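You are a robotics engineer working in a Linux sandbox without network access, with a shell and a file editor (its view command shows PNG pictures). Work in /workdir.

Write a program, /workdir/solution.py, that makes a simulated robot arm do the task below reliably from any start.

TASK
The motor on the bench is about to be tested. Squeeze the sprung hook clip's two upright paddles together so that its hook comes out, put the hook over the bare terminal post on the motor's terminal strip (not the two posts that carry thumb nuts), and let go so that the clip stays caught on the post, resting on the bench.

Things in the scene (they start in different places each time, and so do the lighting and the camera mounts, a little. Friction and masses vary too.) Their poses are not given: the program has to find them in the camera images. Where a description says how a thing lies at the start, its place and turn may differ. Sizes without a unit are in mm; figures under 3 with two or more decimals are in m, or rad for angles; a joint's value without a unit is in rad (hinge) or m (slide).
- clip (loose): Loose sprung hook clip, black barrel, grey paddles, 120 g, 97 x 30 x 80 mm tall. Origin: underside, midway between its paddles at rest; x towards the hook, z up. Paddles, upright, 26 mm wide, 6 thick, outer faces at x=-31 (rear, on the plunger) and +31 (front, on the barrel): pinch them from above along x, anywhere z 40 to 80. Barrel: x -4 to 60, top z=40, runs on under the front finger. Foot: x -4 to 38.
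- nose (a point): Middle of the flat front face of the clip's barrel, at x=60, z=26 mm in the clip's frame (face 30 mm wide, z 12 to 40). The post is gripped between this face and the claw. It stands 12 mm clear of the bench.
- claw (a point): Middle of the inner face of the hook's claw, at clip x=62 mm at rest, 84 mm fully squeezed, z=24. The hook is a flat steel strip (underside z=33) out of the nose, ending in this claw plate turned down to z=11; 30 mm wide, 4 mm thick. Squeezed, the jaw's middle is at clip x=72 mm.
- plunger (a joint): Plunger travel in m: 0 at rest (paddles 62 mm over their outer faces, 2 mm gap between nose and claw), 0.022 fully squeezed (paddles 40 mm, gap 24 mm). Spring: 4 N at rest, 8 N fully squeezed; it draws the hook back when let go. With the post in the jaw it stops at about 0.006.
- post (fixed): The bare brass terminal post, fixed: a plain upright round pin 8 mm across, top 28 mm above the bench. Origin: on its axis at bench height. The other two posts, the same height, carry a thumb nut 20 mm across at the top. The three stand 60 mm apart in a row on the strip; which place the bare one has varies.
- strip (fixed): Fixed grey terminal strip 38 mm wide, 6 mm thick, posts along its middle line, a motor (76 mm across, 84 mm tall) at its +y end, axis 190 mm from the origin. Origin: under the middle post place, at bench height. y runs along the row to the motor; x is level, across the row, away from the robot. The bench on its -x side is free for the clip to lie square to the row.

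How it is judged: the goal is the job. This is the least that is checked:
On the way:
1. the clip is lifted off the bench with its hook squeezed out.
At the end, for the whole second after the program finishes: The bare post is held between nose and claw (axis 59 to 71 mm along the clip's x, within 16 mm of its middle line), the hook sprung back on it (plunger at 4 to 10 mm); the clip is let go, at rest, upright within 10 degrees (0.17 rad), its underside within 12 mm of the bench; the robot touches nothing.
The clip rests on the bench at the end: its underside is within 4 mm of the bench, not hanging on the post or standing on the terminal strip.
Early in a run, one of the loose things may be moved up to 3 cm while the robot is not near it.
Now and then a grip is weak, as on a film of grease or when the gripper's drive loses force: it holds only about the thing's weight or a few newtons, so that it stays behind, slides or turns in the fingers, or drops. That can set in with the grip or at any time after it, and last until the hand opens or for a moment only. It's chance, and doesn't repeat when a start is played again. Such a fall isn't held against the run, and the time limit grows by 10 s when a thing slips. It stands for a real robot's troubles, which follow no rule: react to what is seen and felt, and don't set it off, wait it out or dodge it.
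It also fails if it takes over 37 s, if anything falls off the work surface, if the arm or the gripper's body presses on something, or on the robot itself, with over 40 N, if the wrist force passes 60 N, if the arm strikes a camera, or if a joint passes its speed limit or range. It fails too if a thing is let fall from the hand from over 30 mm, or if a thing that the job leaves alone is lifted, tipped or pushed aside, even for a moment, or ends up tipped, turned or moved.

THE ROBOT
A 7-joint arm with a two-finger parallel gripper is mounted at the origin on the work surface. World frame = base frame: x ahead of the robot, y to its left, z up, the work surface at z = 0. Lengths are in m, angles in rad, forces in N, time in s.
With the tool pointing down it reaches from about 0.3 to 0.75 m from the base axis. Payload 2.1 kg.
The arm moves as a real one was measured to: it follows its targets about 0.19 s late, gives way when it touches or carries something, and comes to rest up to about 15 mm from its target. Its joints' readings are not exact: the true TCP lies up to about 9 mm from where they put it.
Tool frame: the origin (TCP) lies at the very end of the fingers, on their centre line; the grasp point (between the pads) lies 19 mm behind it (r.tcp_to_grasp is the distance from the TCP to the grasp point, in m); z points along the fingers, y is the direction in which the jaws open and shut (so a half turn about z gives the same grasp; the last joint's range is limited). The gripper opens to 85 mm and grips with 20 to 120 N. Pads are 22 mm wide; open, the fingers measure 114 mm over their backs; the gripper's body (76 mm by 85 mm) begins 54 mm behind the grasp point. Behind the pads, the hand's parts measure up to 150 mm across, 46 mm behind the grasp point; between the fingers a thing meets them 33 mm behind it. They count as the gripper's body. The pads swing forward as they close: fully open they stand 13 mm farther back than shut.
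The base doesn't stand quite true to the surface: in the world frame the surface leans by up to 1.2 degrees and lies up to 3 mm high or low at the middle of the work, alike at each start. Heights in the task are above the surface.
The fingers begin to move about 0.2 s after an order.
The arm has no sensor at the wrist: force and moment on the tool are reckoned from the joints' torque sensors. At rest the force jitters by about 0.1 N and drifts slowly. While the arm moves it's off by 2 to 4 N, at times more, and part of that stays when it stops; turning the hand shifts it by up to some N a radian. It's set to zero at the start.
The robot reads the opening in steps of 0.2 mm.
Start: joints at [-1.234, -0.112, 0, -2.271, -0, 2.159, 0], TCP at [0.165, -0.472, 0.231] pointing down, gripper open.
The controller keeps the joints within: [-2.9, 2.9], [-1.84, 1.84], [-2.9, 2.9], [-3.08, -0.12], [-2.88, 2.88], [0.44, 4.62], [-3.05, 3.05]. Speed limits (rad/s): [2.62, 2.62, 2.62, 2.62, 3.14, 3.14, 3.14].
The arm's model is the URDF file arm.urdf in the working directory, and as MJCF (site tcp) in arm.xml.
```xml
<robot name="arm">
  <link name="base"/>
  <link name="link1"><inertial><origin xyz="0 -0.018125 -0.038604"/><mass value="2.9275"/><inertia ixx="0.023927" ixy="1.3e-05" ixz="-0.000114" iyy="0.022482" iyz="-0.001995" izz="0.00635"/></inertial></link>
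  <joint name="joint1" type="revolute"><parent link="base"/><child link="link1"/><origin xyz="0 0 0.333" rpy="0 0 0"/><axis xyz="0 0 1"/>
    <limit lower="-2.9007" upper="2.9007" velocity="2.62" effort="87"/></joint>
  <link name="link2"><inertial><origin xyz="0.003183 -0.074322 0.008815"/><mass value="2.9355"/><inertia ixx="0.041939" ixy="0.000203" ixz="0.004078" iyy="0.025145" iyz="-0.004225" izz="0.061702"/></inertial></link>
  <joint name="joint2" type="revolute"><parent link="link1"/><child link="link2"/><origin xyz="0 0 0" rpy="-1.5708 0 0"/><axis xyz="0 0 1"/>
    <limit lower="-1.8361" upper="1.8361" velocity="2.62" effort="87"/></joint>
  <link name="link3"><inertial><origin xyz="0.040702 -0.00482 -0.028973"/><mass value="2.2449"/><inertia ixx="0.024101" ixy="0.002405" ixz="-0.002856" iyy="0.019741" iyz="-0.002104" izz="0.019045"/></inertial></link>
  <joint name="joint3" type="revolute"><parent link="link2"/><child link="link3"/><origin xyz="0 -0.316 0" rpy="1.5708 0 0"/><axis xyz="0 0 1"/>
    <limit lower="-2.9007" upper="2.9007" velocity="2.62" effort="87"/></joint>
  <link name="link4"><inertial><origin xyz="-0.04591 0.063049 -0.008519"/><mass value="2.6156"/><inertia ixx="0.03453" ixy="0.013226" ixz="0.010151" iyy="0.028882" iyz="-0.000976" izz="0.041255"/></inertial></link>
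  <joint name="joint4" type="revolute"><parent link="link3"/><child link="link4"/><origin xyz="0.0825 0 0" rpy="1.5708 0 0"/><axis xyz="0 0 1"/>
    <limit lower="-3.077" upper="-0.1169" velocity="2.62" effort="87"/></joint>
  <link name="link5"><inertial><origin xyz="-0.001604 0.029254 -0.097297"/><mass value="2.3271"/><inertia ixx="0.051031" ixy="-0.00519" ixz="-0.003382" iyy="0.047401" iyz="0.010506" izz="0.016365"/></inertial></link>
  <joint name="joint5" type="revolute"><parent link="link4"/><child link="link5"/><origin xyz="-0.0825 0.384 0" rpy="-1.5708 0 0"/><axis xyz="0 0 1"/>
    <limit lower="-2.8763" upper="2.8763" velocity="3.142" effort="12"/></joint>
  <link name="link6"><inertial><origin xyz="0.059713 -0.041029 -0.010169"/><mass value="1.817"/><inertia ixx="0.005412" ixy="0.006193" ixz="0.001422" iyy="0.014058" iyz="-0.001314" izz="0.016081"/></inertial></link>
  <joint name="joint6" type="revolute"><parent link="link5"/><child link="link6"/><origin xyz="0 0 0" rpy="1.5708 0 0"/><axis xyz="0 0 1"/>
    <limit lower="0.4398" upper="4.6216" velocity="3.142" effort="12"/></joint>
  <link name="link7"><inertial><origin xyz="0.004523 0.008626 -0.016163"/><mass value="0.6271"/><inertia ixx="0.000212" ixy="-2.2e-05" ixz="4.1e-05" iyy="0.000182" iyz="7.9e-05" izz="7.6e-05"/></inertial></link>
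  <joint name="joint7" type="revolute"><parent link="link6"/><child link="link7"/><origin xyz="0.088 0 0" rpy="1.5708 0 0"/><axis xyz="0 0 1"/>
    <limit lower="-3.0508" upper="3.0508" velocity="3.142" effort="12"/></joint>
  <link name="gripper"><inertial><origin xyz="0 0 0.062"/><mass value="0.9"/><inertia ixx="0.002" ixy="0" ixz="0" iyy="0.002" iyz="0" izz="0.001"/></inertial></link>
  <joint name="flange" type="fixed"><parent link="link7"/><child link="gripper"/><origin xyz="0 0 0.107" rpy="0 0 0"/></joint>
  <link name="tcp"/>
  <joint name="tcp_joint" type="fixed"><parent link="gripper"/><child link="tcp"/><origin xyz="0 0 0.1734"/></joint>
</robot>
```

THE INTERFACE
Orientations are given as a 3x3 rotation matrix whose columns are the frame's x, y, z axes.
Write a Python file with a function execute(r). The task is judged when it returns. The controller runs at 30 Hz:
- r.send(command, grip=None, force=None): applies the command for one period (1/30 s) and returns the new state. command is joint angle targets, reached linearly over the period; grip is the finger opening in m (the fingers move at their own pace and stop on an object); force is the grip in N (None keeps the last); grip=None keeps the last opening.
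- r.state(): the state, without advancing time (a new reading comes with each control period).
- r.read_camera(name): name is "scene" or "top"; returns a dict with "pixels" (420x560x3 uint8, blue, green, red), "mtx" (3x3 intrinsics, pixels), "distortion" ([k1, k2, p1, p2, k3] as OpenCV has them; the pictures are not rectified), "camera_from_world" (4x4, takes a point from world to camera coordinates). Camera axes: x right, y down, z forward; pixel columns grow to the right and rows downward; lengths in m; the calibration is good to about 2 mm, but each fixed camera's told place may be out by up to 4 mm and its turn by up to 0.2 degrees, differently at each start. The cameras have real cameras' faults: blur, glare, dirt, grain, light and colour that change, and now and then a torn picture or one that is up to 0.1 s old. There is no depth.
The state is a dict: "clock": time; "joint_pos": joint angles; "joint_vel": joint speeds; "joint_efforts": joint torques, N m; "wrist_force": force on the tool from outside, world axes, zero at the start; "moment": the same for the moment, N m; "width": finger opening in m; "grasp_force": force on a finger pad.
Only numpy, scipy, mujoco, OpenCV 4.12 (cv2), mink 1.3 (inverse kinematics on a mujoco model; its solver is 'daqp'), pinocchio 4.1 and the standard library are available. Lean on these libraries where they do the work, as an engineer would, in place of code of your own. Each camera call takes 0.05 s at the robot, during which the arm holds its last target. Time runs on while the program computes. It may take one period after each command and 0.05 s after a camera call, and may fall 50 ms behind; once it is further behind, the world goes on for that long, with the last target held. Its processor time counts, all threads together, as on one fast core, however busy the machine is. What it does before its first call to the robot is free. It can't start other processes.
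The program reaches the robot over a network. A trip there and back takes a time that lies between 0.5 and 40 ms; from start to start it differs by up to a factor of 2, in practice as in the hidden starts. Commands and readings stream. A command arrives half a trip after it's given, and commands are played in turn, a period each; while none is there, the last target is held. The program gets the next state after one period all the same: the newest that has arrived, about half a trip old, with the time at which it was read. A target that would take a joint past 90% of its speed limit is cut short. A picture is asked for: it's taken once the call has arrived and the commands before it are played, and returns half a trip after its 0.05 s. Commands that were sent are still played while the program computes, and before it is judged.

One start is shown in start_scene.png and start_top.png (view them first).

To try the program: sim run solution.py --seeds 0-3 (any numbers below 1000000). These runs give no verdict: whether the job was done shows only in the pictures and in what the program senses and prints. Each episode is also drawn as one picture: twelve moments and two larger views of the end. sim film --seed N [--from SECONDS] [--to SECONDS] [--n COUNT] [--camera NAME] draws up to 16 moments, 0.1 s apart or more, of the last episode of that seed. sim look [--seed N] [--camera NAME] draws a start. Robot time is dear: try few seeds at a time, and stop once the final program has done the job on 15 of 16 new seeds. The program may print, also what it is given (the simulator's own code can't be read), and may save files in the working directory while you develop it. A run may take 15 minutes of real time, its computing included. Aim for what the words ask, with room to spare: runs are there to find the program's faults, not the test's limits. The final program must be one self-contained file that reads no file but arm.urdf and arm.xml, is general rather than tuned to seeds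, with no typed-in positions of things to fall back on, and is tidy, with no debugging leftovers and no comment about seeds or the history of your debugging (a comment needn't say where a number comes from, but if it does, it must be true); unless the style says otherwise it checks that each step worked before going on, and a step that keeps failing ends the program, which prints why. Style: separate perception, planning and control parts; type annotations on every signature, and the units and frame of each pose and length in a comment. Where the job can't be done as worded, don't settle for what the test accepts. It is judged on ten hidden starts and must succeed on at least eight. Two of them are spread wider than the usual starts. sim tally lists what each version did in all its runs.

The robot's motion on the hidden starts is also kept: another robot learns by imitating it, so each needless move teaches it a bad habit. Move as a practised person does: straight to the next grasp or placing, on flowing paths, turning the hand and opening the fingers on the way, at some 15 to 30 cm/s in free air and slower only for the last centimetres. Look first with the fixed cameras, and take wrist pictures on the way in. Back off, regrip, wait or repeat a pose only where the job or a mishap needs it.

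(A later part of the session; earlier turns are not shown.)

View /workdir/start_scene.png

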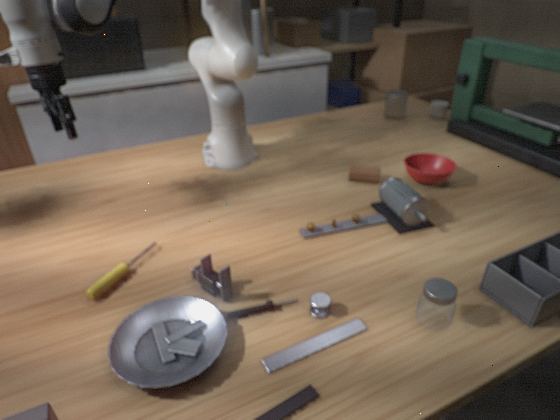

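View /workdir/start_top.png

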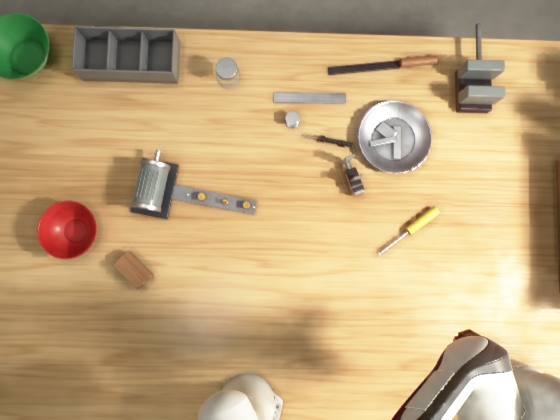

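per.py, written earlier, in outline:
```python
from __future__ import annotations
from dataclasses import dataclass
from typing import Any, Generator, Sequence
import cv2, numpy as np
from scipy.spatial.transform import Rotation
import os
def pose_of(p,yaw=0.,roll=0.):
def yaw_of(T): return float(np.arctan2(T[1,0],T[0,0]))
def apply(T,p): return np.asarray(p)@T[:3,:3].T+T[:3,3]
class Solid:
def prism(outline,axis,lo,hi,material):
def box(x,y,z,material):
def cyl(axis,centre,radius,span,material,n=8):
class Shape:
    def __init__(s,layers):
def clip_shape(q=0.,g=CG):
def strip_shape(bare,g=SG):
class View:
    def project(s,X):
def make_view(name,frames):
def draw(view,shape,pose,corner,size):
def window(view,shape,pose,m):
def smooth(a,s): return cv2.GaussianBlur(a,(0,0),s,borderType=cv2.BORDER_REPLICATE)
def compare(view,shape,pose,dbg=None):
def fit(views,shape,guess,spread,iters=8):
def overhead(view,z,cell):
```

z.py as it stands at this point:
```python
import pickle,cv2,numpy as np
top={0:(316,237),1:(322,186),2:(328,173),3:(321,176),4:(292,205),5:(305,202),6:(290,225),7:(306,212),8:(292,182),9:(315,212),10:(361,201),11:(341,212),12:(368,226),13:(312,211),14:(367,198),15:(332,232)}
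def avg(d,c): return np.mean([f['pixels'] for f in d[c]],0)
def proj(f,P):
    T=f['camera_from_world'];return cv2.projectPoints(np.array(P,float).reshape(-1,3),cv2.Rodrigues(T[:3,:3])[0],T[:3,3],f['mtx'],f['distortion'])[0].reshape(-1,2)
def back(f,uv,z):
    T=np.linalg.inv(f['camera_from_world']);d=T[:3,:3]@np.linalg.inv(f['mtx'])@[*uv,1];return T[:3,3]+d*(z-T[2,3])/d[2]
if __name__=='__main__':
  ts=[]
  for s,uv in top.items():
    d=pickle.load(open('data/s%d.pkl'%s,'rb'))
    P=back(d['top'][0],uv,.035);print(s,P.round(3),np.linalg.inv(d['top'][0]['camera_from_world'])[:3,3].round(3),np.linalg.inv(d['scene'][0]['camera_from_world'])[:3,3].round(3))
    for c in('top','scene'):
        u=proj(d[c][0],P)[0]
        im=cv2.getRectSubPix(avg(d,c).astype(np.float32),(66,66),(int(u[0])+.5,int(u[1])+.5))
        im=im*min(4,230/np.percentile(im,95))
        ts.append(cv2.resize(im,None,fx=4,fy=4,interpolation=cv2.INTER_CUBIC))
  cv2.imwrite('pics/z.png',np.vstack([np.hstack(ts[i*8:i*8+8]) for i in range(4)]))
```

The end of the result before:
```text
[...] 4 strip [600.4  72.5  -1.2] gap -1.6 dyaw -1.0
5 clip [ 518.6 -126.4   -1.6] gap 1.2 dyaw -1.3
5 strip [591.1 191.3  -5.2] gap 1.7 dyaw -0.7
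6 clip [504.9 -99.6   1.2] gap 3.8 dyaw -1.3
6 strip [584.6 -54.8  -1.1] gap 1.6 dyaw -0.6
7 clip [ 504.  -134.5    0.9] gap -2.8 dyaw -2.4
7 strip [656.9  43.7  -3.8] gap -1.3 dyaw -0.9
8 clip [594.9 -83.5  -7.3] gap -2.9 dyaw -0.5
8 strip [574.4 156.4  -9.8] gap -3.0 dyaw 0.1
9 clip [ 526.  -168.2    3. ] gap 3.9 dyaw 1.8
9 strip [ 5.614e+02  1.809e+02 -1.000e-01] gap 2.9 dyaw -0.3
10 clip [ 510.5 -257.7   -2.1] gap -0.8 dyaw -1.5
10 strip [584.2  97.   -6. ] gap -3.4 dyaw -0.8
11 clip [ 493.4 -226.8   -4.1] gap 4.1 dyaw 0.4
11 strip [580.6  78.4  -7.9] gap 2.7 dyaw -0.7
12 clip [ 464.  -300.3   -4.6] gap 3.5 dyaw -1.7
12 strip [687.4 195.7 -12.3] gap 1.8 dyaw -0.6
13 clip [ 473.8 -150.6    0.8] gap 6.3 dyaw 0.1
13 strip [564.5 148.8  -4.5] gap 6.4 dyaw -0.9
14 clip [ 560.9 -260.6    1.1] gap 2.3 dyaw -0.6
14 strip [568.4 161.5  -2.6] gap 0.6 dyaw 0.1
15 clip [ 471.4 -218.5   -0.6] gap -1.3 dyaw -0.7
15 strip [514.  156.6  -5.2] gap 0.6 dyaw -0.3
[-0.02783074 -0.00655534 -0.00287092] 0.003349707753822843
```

```bash
cd /workdir; sed -i "s/^GAMMA=.*/GAMMA=2./; s/^CG=.*/CG=dict(rz=3,rr=6,rc=27,b0=43.5,b1=47,fw=15,ch=3,hz=37,hw=15)/" per.py
cat > probe_tail.py <<'E'

import mujoco,mink,pickle,time
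def execute(r):
    m=mujoco.MjModel.from_xml_path('arm.xml');cfg=mink.Configuration(m);c2=mink.Configuration(m)
    task=mink.FrameTask('tcp','site',1.,.5);post=mink.PostureTask(m,[0,0,.02,0,0,0,0]);post.set_target(np.zeros(7))
    def fk(q): c2.update(q);return c2.get_transform_frame_to_world('tcp','site').as_matrix()
    def ik(T):
        task.set_target(mink.SE3.from_matrix(T))
        for _ in range(3): cfg.integrate_inplace(mink.solve_ik(cfg,[task,post],1.,'daqp',1e-6),1.)
        return cfg.q.copy()
    L=[];P={}
    def snap(n,k=2): P[n]=({c:[r.read_camera(c) for _ in range(k)] for c in('scene','top')},r.state())
    q0=r.state()['joint_pos'];cfg.update(q0);snap('start')
    global GAMMA
    GAMMA=1;V=[make_view(c,P['start'][0][c]) for c in('scene','top')]
    c=search(V,clip_shape(),[pose_of([.52,-.15,0],y) for y in np.radians(np.arange(0,360,15))],.03,.005,1)[0][0]
    s=search(V,strip_shape(-1),[pose_of([.55,0.1,0],y) for y in np.radians(np.arange(-84,85,7))],.006,.007,1)[0][0]
    GAMMA=2;V=[make_view(c,P['start'][0][c]) for c in('scene','top')];SP=[.02,.02,.01,1e-5,1e-5,.3]
    c=fit(V,clip_shape(),c,SP,12)[0];s=fit(V,strip_shape(-1),s,SP,12)[0]
    T0=fk(q0);cur=np.r_[T0[:3,3],yaw_of(T0)];bias=np.zeros(7)
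    def send(x,g=None,f=None):
        q=ik(pose_of(x[:3],x[3],np.pi));st=r.send(q+bias,g,f);L.append((x.copy(),q,q+bias,st,fk(st['joint_pos'])))
    def move(x,T,hold=20):
        nonlocal cur
        for t in np.arange(1,T*30+1)/(T*30): send(cur+(x-cur)*(10*t**3-15*t**4+6*t**5))
        cur=x
        for _ in range(hold): send(x)
    def integ(n=40):
        for _ in range(n): send(cur);bias[:]+=.08*(L[-1][1]-L[-1][3]['joint_pos'])
    w=lambda a:(a+np.pi)%(2*np.pi)-np.pi
    sg=min((1,-1),key=lambda k:abs(w(yaw_of(c)+k*np.pi/2+.3)));psi=w(yaw_of(c)+sg*np.pi/2)
    move(np.r_[c[:2,3],.105,psi],2.5);integ();snap('above')
    move(np.r_[c[:2,3],.052,psi],1.5,10);integ(30);snap('down')
    for _ in range(40):send(cur,0.,40)
    snap('grip');move(cur+[0,0,.05,0],1);snap('lift')
    g=apply(s,[-.061,0,0]);move(np.r_[g[:2],.1,yaw_of(s)+sg*np.pi/2],3);integ();snap('hover')
    g=apply(s,[-.13,0,0]);move(np.r_[g[:2],.1,cur[3]],1);move(np.r_[g[:2],.036,cur[3]],3);snap('set')
    for _ in range(30):send(cur,.085)
    move(cur+[0,0,.1,0],1,5);snap('end')
    pickle.dump((L,P,c,s,sg),open('data/probe_%d.pkl'%round(c[0,3]*1e3),'wb'));print(c[:3,3])
E
cat per.py probe_tail.py > probe.py; sim run probe.py --seeds 0-2; ls data | grep probe
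```

```text
seed 0: ran (26.77 s, 0.99 s of it while the program computed)
  peaks (forces smoothed over 0.04 s; joint_speed as a share of its limit): {'wrist_N': 7.15, 'joint_speed': 0.28}
  printed:
    [ 0.43353204 -0.14573435  0.00235245]
seed 1: ran (26.72 s, 0.93 s of it while the program computed)
  peaks (forces smoothed over 0.04 s; joint_speed as a share of its limit): {'wrist_N': 7.99, 'joint_speed': 0.29}
  printed:
    [ 0.57618188 -0.1750067  -0.00646423]
seed 2: ran (26.75 s, 0.97 s of it while the program computed)
  peaks (forces smoothed over 0.04 s; joint_speed as a share of its limit): {'wrist_N': 8.92, 'joint_speed': 0.63}
  printed:
    [ 0.60810188 -0.18077634  0.00168797]
seed 0 drawn, picture: /workdir/pics/film_19_0.png
seed 1 drawn, picture: /workdir/pics/film_19_1.png
seed 2 drawn, picture: /workdir/pics/film_19_2.png
3 run
probe_434.pkl
probe_576.pkl
probe_608.pkl
```

```bash
cd /workdir; python3 -c "import matplotlib; print(matplotlib.__version__)"; cat > t4.py <<'E'
from per import *
import pickle
from z import proj
np.set_printoptions(suppress=True,linewidth=220,precision=1)
ts=[]
for n in(434,576,608):
    L,P,c,s,sg=pickle.load(open('data/probe_%d.pkl'%n,'rb'))
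    if n==576:
      for i in range(0,len(L),6):
        x,q,qc,st,T=L[i]
        print(i,'%.2f'%st['clock'],x[:3]*1e3,(T[:3,3]-x[:3])*1e3,(st['joint_pos']-qc)*1e3,st['wrist_force'],round(st['width']*1e3,1),round(st['grasp_force'],1))
    for k,cam in(('above','scene'),('down','scene'),('grip','scene'),('hover','scene'),('hover','top')):
        fr,st=P[k];T=min(L,key=lambda l:abs(l[3]['clock']-st['clock']))[4]
        u=proj(fr[cam][0],T[:3,3]+[0,0,.02])[0]
        im=cv2.getRectSubPix(np.mean([f['pixels'] for f in fr[cam]],0).astype('f4'),(110,130),(int(u[0])+.5,int(u[1])+.5))
        ts.append(cv2.resize(im*1.3,None,fx=3.6,fy=3.6,interpolation=cv2.INTER_CUBIC))
cv2.imwrite('pics/z.png',np.vstack([np.hstack(ts[i*5:i*5+5]) for i in range(3)]).clip(0,255).astype('u1'))
E
python3 t4.py
```

View /workdir/pics/z.png

View /workdir/pics/film_19_1.png

```text
0 1.18 [ 164.7 -470.3  230. ] [-0. -0.  0.] [-0.   2.3 -0.   3.4  0.  -4.4  0. ] [-0.1  0.1 -0. ] 85.5 0.0
6 1.38 [ 167.6 -468.2  229.1] [-3.2 -1.2 -0.1] [-6.9  4.2 -0.   5.7  0.  -7.   1.8] [-0.  -0.3  1.1] 85.5 0.0
12 1.57 [ 180.9 -458.7  225. ] [-14.4  -7.9   1.9] [-32.9  11.8   0.   20.9   0.  -19.1   9.5] [-0.6 -0.5  1.2] 85.5 0.0
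18 1.77 [ 208.7 -438.7  216.6] [-27.7 -18.    5.3] [-66.6  22.3  -0.   44.1   0.  -40.3  23.2] [-1.8 -0.5  0.3] 85.5 0.0
24 1.98 [ 251.  -408.3  203.7] [-39.2 -29.    8. ] [-100.4   23.6    0.2   54.2    0.   -52.4   32.8] [-0.6  0.8  1.1] 85.5 0.0
30 2.17 [ 304.9 -369.7  187.4] [-48.5 -36.   11.3] [-127.5   -0.6    1.5   37.1    0.   -58.6   40.4] [-0.5  0.6 -1.6] 85.5 0.0
36 2.38 [ 365.3 -326.4  169. ] [-55.4 -36.6  17.4] [-138.6  -54.6    3.8   -9.3    0.   -59.2   51. ] [0.6 2.3 0.3] 85.5 0.0
42 2.58 [ 426.2 -282.6  150.5] [-59.2 -33.2  19.7] [-130.1 -103.9    5.1  -67.3    0.   -43.4   63.8] [ 1.   3.1 -0.1] 85.5 0.0
48 2.77 [ 481.5 -242.9  133.7] [-59.1 -26.8  17.8] [-106.8 -128.5    5.7 -114.2    0.   -20.1   73.6] [0.2 3.5 0.3] 85.5 0.0
54 2.98 [ 526.  -211.   120.2] [-51.3 -20.1  15.4] [ -77.4 -122.7    5.7 -124.8    0.    -4.6   74. ] [0.9 4.1 0.4] 85.5 0.0
60 3.17 [ 556.4 -189.2  111. ] [-38.5 -11.6  10.6] [ -48.1  -95.4    5.8 -107.5    0.     3.5   63.9] [2.1 4.6 0.5] 85.5 0.0
66 3.38 [ 572.  -178.   106.3] [-23.5  -3.2   4.4] [-23.4 -58.1   5.7 -74.    0.    9.2  46.7] [0.9 6.  0.2] 85.5 0.0
72 3.58 [ 576.1 -175.1  105. ] [-10.9   2.7  -0.6] [ -7.2 -25.3   5.7 -40.3   0.   11.1  29.4] [ 2.7  6.9 -0.2] 85.5 0.0
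78 3.77 [ 576.2 -175.   105. ] [-5.8  3.5 -2.4] [ -3.3 -11.4   5.7 -24.6   0.   11.1  19.7] [ 1.5  6.8 -1.5] 85.5 0.0
84 3.98 [ 576.2 -175.   105. ] [-5.   3.3 -2. ] [ -3.3 -10.7   5.7 -22.7   0.   11.1  17.3] [ 1.1  7.3 -1.3] 85.5 0.0
90 4.17 [ 576.2 -175.   105. ] [-5.   3.3 -1.9] [ -3.3 -10.7   5.7 -22.6   0.   11.   16.9] [ 1.2  7.5 -1.4] 85.5 0.0
96 4.38 [ 576.2 -175.   105. ] [-4.9  3.3 -1.9] [ -3.6 -11.6   6.2 -24.4   0.   12.   18.1] [ 1.   7.4 -1.5] 85.5 0.0
102 4.58 [ 576.2 -175.   105. ] [-4.4  3.1 -1.5] [ -5.2 -16.7   9.  -33.9   0.   17.3  23.4] [ 1.2  7.4 -1.8] 85.5 0.0
108 4.78 [ 576.2 -175.   105. ] [-1.8  2.3 -0.2] [ -6.8 -19.2  11.7 -36.6   0.   22.6  23.1] [ 0.6  7.6 -1. ] 85.5 0.0
114 4.97 [ 576.2 -175.   105. ] [0.6 1.2 0.1] [ -8.4 -17.6  13.8 -34.8   0.   27.9  21. ] [ 0.9  6.8 -0.5] 85.5 0.0
120 5.17 [ 576.2 -175.   105. ] [ 1.6 -0.1 -0.5] [-10.  -14.2  14.5 -32.6   0.   33.2  18.5] [1.1 7.4 0.5] 85.5 0.0
126 5.38 [ 576.2 -175.   105. ] [ 1.4 -0.7 -0.8] [-11.6 -11.7  15.  -30.9   0.   35.   16.9] [1.4 7.7 0.7] 85.5 0.0
132 5.58 [ 576.2 -175.   105. ] [ 0.9 -0.7 -0.6] [-13.2 -10.6  16.  -29.2   0.   33.4  16.1] [1.7 7.3 0.9] 85.5 0.0
138 5.98 [ 576.2 -175.   104.7] [ 0.5 -0.6 -0.2] [-14.  -10.6  16.6 -27.9   0.   30.4  15.8] [1.3 7.  0.9] 85.5 0.0
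144 6.18 [ 576.2 -175.   101. ] [ 0.4 -0.6  3.5] [-14.  -16.8  16.6 -26.4   0.1  22.6  15.8] [1.4 7.  1. ] 85.5 0.0
150 6.38 [ 576.2 -175.    92.1] [-0.5 -0.3  9.7] [-14.  -27.7  16.6 -23.4   0.1   4.2  15.8] [0.9 6.5 1.6] 85.5 0.0
156 6.58 [ 576.2 -175.    79.6] [-3.6  0.6 14. ] [-14.  -36.3  16.6 -20.2   0.1 -21.3  15.8] [3.  6.6 1.5] 85.5 0.0
162 6.78 [ 576.2 -175.    66.8] [-5.   1.  14.8] [-14.  -38.   16.4 -18.1   0.1 -33.1  15.8] [2.4 6.4 1.8] 85.5 0.0
168 6.98 [ 576.2 -175.    57.2] [-4.9  0.9 11. ] [-14.  -30.6  16.4 -17.4   0.  -28.   15.8] [3.6 6.6 1.7] 85.5 0.0
174 7.18 [ 576.2 -175.    52.6] [-4.9  0.9  5.2] [-13.9 -19.6  16.3 -17.3   0.  -18.2  15.8] [2.  5.6 0.8] 85.5 0.0
180 7.38 [ 576.2 -175.    52. ] [-5.   0.9  1.3] [-13.8 -12.1  16.2 -17.3   0.  -11.2  15.8] [1.8 5.  1.6] 85.5 0.0
186 7.58 [ 576.2 -175.    52. ] [-4.8  0.9  1.1] [-13.8 -11.5  16.2 -17.    0.  -10.5  15.8] [1.4 5.2 1.6] 85.5 0.0
192 7.78 [ 576.2 -175.    52. ] [-4.6  0.8  1.3] [-14.3 -11.3  16.5 -14.4   0.  -17.   15.6] [1.6 5.2 1.5] 85.5 0.0
198 7.98 [ 576.2 -175.    52. ] [-2.8  0.3  1.7] [-15.2 -10.7  17.   -8.    0.1 -28.8  14.9] [1.8 4.8 1.4] 85.5 0.0
204 8.18 [ 576.2 -175.    52. ] [ 0.4 -0.4  1.6] [-14.9  -7.9  16.8  -1.5   0.1 -28.9  14.3] [1.6 5.5 1.5] 85.5 0.0
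210 8.38 [ 576.2 -175.    52. ] [ 2.3 -0.7  0.7] [-14.2  -2.7  16.4   5.    0.1 -26.8  13.6] [1.  5.5 1.7] 85.5 0.0
216 8.58 [ 576.2 -175.    52. ] [ 2.7 -0.9 -0.1] [-13.9   1.6  16.1   9.8   0.1 -25.2  12.9] [0.9 5.6 1.7] 85.5 0.0
222 8.98 [ 576.2 -175.    52. ] [ 1.6 -0.6 -1.6] [-13.9   3.9  15.9   8.4   0.1 -21.3  12.5] [1.3 5.8 2. ] 85.5 0.0
228 9.18 [ 576.2 -175.    52. ] [ 1.6 -0.6 -1.6] [-13.9   3.9  15.9   8.2   0.1 -21.   12.5] [1.4 5.5 2.1] 73.2 0.0
234 9.38 [ 576.2 -175.    52. ] [ 3.3 -4.2  1.9] [-13.5  -1.1  11.2   8.5  -0.2 -16.9  12.4] [0.4 4.9 6. ] 43.9 9.0
240 9.58 [ 576.2 -175.    52. ] [ 3.8 -4.5  3.1] [-12.5  -3.4  10.1   8.   -0.2 -16.1  12.3] [1.5 4.9 4.3] 38.3 41.0
246 9.78 [ 576.2 -175.    52. ] [ 3.9 -4.5  3.1] [-12.4  -3.4  10.    8.   -0.2 -16.1  12.3] [1.5 4.9 4.1] 38.3 40.9
252 9.98 [ 576.2 -175.    52. ] [ 3.9 -4.5  3.1] [-12.4  -3.4  10.    8.   -0.2 -16.1  12.3] [1.4 5.  4.2] 38.3 40.9
258 10.18 [ 576.2 -175.    52. ] [ 3.9 -4.5  3.1] [-12.4  -3.4  10.1   8.   -0.2 -16.1  12.3] [1.4 5.  4.2] 38.3 40.9
264 10.59 [ 576.2 -175.    53.8] [ 3.9 -4.4  1.4] [-12.4   0.1  10.1   8.   -0.2 -12.6  12.3] [1.4 5.  4.1] 38.3 40.9
270 10.79 [ 576.2 -175.    65.1] [ 3.9 -4.4 -9.8] [-12.3  21.5  10.1   7.4  -0.2   9.6  12.3] [1.5 5.2 2.4] 38.3 40.5
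276 10.99 [ 576.2 -175.    83.2] [  5.   -3.5 -26.4] [-10.3  52.3  10.    4.3  -0.2  46.   12.3] [ 1.8  6.  -1.8] 38.3 39.8
282 11.19 [ 576.2 -175.    97.7] [  6.6  -2.9 -28.2] [-8.7 54.3 10.   0.1 -0.2 57.9 12.3] [ 2.3  5.9 -2.3] 38.3 39.8
288 11.39 [ 576.2 -175.   102. ] [  6.7  -2.9 -15. ] [-8.6 28.3 10.1 -1.5 -0.2 36.8 12.3] [ 3.1  5.7 -2. ] 38.3 39.9
294 11.59 [ 576.2 -175.   102. ] [ 6.7 -2.9 -8.3] [-8.7 15.6 10.  -1.5 -0.2 25.9 12.3] [ 2.9  5.2 -2.1] 38.3 39.9
300 11.79 [ 576.2 -175.   102. ] [ 6.5 -2.8 -8.4] [-8.6 15.6 10.  -1.5 -0.2 24.8 12.3] [ 3.   5.  -2.6] 38.3 39.8
306 11.99 [ 576.2 -175.   102. ] [ 6.4 -2.8 -8.4] [-8.6 15.6 10.  -1.5 -0.2 24.6 12.3] [ 3.1  4.8 -2.4] 38.3 39.8
312 12.40 [ 576.2 -174.9  102. ] [ 6.4 -2.9 -8.4] [-8.8 15.6 10.  -1.5 -0.2 24.6 12.8] [ 3.   4.8 -2.4] 38.3 39.8
318 12.60 [ 576.6 -172.4  102. ] [ 6.1 -5.3 -8.4] [-12.8  16.6  10.    0.1  -0.2  24.   23.6] [ 2.8  4.9 -2.2] 38.3 39.8
324 12.80 [ 577.7 -164.2  101.9] [  5.6 -11.1  -8.4] [-22.4  19.5  10.    4.8  -0.2  22.2  47.1] [ 1.5  4.5 -1.7] 38.3 39.8
330 13.00 [ 580.  -148.5  101.8] [  5.5 -18.3  -8.5] [-34.2  24.2  10.1  11.9  -0.2  19.1  77.9] [ 2.1  3.  -0.8] 38.3 39.8
336 13.20 [ 583.3 -125.1  101.7] [  5.2 -24.9  -9.6] [-45.7  29.3  10.1  17.5  -0.2  15.8 111.2] [ 0.2  4.7 -0.4] 38.3 39.9
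342 13.40 [587.6 -95.  101.5] [  4.9 -30.4 -10.6] [-55.6  32.   10.   19.2  -0.2  13.5 141.6] [ 1.6  4.4 -0.5] 38.3 39.9
348 13.60 [592.6 -59.9 101.2] [  4.4 -33.9 -10.7] [-62.4  28.7  10.   14.3  -0.2  13.5 165.3] [ 0.9  5.7 -1.6] 38.3 39.9
354 13.80 [598.  -22.1 101. ] [  3.5 -35.1 -10.3] [-65.3  20.8  10.    2.9  -0.2  17.  179.6] [ 1.5  6.3 -2.6] 38.3 39.9
360 14.00 [603.4  15.7 100.8] [  0.6 -34.  -10.1] [-63.6   7.1  10.  -17.7  -0.2  24.1 183.1] [-0.4  7.3 -1.1] 38.3 39.9
366 14.20 [608.4  50.8 100.5] [ -3.  -31.   -8.7] [-57.9 -11.   10.  -42.8  -0.2  34.  175.2] [-0.9  8.4 -1.1] 38.3 39.8
372 14.40 [612.7  80.9 100.3] [ -4.7 -26.4  -4.9] [-49.2 -28.1  10.  -60.3  -0.2  40.4 156.3] [-4.3  7.8 -1.2] 38.3 39.9
378 14.60 [616.  104.3 100.2] [ -4.7 -20.5  -3.7] [-38.8 -31.8  10.  -62.9  -0.2  40.3 128.3] [-2.8  8.9 -1.8] 38.3 39.9
384 14.80 [618.3 119.9 100.1] [ -3.7 -13.8  -4.6] [-28.  -26.1  10.  -56.5  -0.2  38.9  94.9] [-4.2  7.4 -1.1] 38.3 39.9
390 15.00 [619.4 128.2 100. ] [-2.3 -7.4 -5.4] [-18.1 -18.6  10.  -46.4  -0.2  35.8  61.1] [-4.8  6.5 -1.1] 38.3 39.9
396 15.20 [619.8 130.7 100. ] [-1.  -2.6 -5.6] [-11.1 -12.3  10.  -37.   -0.2  32.4  33.5] [-5.4  6.1 -1.3] 38.3 39.9
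402 15.40 [619.8 130.8 100. ] [-0.2 -1.  -5.7] [ -8.9  -9.3  10.1 -32.3  -0.2  30.7  19.4] [-5.5  6.4 -1.8] 38.3 39.9
408 15.60 [619.8 130.8 100. ] [-0.1 -1.  -5.8] [ -8.9  -8.8  10.  -31.6  -0.2  30.3  16.3] [-5.6  6.1 -1.9] 38.3 39.9
414 15.80 [619.8 130.8 100. ] [-0.1 -1.  -5.8] [ -8.9  -8.8  10.  -31.6  -0.2  30.2  15.7] [-5.7  6.2 -2. ] 38.3 39.9
420 16.00 [619.8 130.8 100. ] [-0.1 -1.  -5.8] [ -8.9  -8.8  10.  -31.6  -0.2  30.2  15.7] [-5.9  6.2 -1.9] 38.3 39.9
426 16.20 [619.8 130.8 100. ] [-0.6 -1.1 -5.5] [ -6.5 -11.3   7.1 -45.2  -0.3  49.6  16.2] [-6.1  6.5 -2. ] 38.3 39.8
432 16.40 [619.8 130.8 100. ] [-0.7 -1.1 -2.9] [ -4.1 -12.8   4.2 -45.9  -0.4  47.2  16.1] [-5.9  6.9 -2.5] 38.3 39.9
438 16.60 [619.8 130.8 100. ] [ 0.1 -1.  -0.1] [ -1.7 -13.3   1.2 -40.   -0.5  38.3  15.7] [-6.   7.7 -2.2] 38.3 39.9
444 16.80 [619.8 130.8 100. ] [ 0.6 -0.9  0.6] [  0.7 -12.   -1.7 -34.9  -0.6  32.6  15.3] [-6.5  7.5 -1.9] 38.3 39.9
450 17.00 [619.8 130.8 100. ] [ 0.6 -0.9 -0.1] [  3.1  -9.8  -4.6 -32.3  -0.8  30.8  15.1] [-6.6  7.6 -1.5] 38.3 39.9
456 17.20 [619.8 130.8 100. ] [ 0.5 -0.9 -0.4] [  5.6  -8.3  -7.6 -31.2  -0.9  30.3  14.9] [-6.4  7.8 -1.2] 38.3 39.9
462 17.61 [619.2 130.6 100. ] [ 1.  -0.5 -0.4] [  7.3  -6.1  -9.3 -27.9  -1.   29.   14.8] [-6.5  7.9 -1.1] 38.3 39.9
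468 17.81 [609.  127.7 100. ] [11.3  2.5 -0.4] [ 8.5 21.8 -9.2 17.2 -1.  11.8 16.1] [-6.4  7.9 -1.1] 38.3 39.9
474 18.01 [586.7 121.2 100. ] [28.8  7.9 -3.5] [ 11.4  78.6  -9.2 100.4  -0.9 -23.3  18.8] [-4.8  8.7 -0.6] 38.3 39.9
480 18.21 [564.3 114.8 100. ] [30.8 10.  -7.5] [ 14.4 101.5  -9.2 127.   -0.9 -47.6  20.7] [-3.3  7.1 -0.6] 38.3 39.8
486 18.41 [554.1 111.8 100. ] [19.1  7.3 -6. ] [ 14.2  70.1  -9.2  80.7  -1.  -36.5  19.8] [-4.   8.  -0.8] 38.3 39.9
492 18.61 [553.5 111.7 100. ] [ 6.6  3.9 -3.4] [ 12.8  33.   -9.2  30.7  -0.9 -23.3  18.3] [-4.2  8.4 -1.7] 38.3 39.9
498 18.81 [553.5 111.7 100. ] [ 4.   3.3 -2.6] [ 12.8  24.1  -9.2  19.4  -1.  -19.7  18.1] [-3.3  7.9 -1.9] 38.3 39.9
504 19.01 [553.5 111.7 100. ] [ 3.9  3.3 -2.8] [ 12.7  24.   -9.2  18.7  -0.9 -18.9  18.2] [-3.2  7.5 -1.6] 38.3 39.9
510 19.21 [553.5 111.7 100. ] [ 3.9  3.3 -2.8] [ 12.8  24.1  -9.2  18.7  -1.  -18.8  18.2] [-3.3  7.6 -1.7] 38.3 39.9
516 19.41 [553.5 111.7  99.7] [ 3.9  3.3 -2.5] [ 12.8  23.6  -9.2  18.8  -1.  -19.4  18.1] [-3.2  7.6 -1.7] 38.3 39.9
522 19.61 [553.5 111.7  98.5] [ 3.9  3.3 -1.3] [ 12.8  21.2  -9.2  18.8  -1.  -21.5  18.1] [-3.3  7.5 -1.5] 38.3 39.9
528 19.81 [553.5 111.7  95.7] [3.5 3.2 0.7] [ 12.8  16.1  -9.2  17.5  -1.  -24.8  18.1] [-3.7  7.1 -1.3] 38.3 39.9
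534 20.01 [553.5 111.7  91.4] [2.7 3.1 3.6] [ 12.7   7.8  -9.2  14.1  -1.  -28.7  18.1] [-3.8  7.1 -1.1] 38.3 39.9
540 20.21 [553.5 111.7  85.5] [1.4 2.8 7.2] [ 12.7  -3.3  -9.2   8.3  -1.  -32.6  18.1] [-4.3  7.2 -0.5] 38.3 39.9
546 20.41 [553.5 111.7  78.4] [ 0.4  2.6 10. ] [ 12.8 -12.3  -9.2   3.4  -1.  -35.5  18.1] [-4.5  7.9 -0.9] 38.3 39.9
552 20.61 [553.5 111.7  70.7] [ 0.2  2.5 10.5] [ 12.7 -14.7  -9.2   1.8  -1.  -36.2  18.1] [-4.2  6.6  0.1] 38.3 39.9
558 20.81 [553.5 111.7  62.7] [ 0.3  2.5 10.2] [ 12.8 -14.5  -9.2   1.5  -1.  -35.9  18.1] [-5.   6.1  1.1] 38.3 39.9
564 21.01 [553.5 111.7  55.1] [0.4 2.5 9.6] [ 12.7 -13.7  -9.2   1.3  -1.  -35.   18.1] [-4.4  7.6  0.4] 38.3 39.9
570 21.21 [553.5 111.7  48.4] [0.5 2.5 8.6] [ 12.8 -12.1  -9.2   1.1  -0.9 -33.3  18.1] [-3.6  6.6 -0.5] 38.3 39.9
576 21.41 [553.5 111.7  43. ] [0.9 2.6 8.7] [ 12.7 -12.4  -9.2   0.9  -1.  -32.2  18.1] [-5.1  7.5  4. ] 38.3 40.3
582 21.61 [553.5 111.7  39.2] [ 1.1  2.5 12.5] [ 12.6 -20.5  -9.2   0.5  -0.9 -39.3  18.1] [-6.1  7.6  5.8] 38.3 40.8
588 21.81 [553.5 111.7  37. ] [ 1.1  2.5 14.6] [ 12.6 -25.2  -9.2   0.1  -1.  -43.5  18.1] [-6.5  7.5  7.7] 38.3 41.0
594 22.01 [553.5 111.7  36.1] [ 1.1  2.5 15.5] [ 12.6 -27.1  -9.2  -0.2  -1.  -44.9  18.1] [-6.8  7.6  8.5] 38.3 41.2
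600 22.21 [553.5 111.7  36. ] [ 1.1  2.6 15.6] [ 12.6 -27.3  -9.2  -0.2  -1.  -45.   18.1] [-6.9  7.6  8.7] 38.3 41.2
606 22.41 [553.5 111.7  36. ] [ 1.1  2.5 15.6] [ 12.6 -27.3  -9.2  -0.2  -1.  -45.   18.1] [-6.9  7.6  8.8] 38.3 41.2
612 22.61 [553.5 111.7  36. ] [ 1.1  2.5 15.6] [ 12.6 -27.3  -9.2  -0.2  -0.9 -45.   18.1] [-6.9  7.6  8.8] 38.3 41.2
618 22.81 [553.5 111.7  36. ] [ 1.1  2.5 15.6] [ 12.6 -27.3  -9.2  -0.2  -1.  -45.   18.1] [-6.9  7.6  8.8] 38.3 41.2
624 23.21 [553.5 111.7  36. ] [ 1.1  2.5 15.6] [ 12.6 -27.3  -9.2  -0.2  -1.  -45.   18.1] [-6.9  7.6  8.8] 38.3 41.2
630 23.41 [553.5 111.7  36. ] [ 1.2  2.5 11.1] [ 12.5 -18.6  -9.2  -1.5  -1.  -33.5  18.1] [-4.8  7.6  1.8] 61.4 3.4
636 23.61 [553.5 111.7  36. ] [0.8 2.4 4.3] [ 12.5  -4.9  -9.2  -1.5  -1.  -20.7  18.1] [-4.4  8.8  1.4] 85.0 0.0
642 23.81 [553.5 111.7  36. ] [0.7 2.3 3.1] [ 12.5  -2.4  -9.2  -1.5  -1.  -18.6  18.1] [-4.1  8.6  1.5] 85.0 0.0
648 24.01 [553.5 111.7  36. ] [0.8 2.4 3.1] [ 12.5  -2.4  -9.2  -1.5  -1.  -18.4  18.1] [-4.1  8.6  1.4] 85.0 0.0
654 24.21 [553.5 111.7  39.5] [ 0.8  2.4 -0.4] [ 12.5   5.3  -9.2  -1.1  -0.9 -11.1  18.1] [-4.2  8.5  1.3] 85.0 0.0
660 24.41 [553.5 111.7  62.2] [  1.4   2.5 -22.2] [12.5 51.8 -9.2 -0.3 -0.9 36.2 18.1] [-4.7  8.9 -0.4] 85.0 0.0
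666 24.61 [553.5 111.7  98.4] [  6.4   3.6 -42.6] [12.5 94.4 -9.2 -5.4 -1.  99.4 18.1] [-4.2  8.7 -2.4] 85.0 0.0
672 24.81 [553.5 111.7 127.3] [  8.7   4.1 -34. ] [12.5 76.6 -9.2 -7.9 -1.  88.3 18.1] [-4.6  8.2 -0.9] 85.0 0.0
678 25.01 [553.5 111.7 136. ] [ 8.3  4.1 -8. ] [12.5 25.5 -9.2 -6.3 -1.  41.8 18.1] [-3.7  8.4 -0.5] 85.0 0.0
684 25.21 [553.5 111.7 136. ] [7.2 3.9 2.6] [12.5  4.1 -9.2 -6.3 -1.  22.9 18.1] [-3.9  8.8  0.1] 85.0 0.0
Traceback (most recent call last):
  File "<string>", line 1, in <module>
    import matplotlib; print(matplotlib.__version__)
    ^^^^^^^^^^^^^^^^^
ModuleNotFoundError: No module named 'matplotlib'
```

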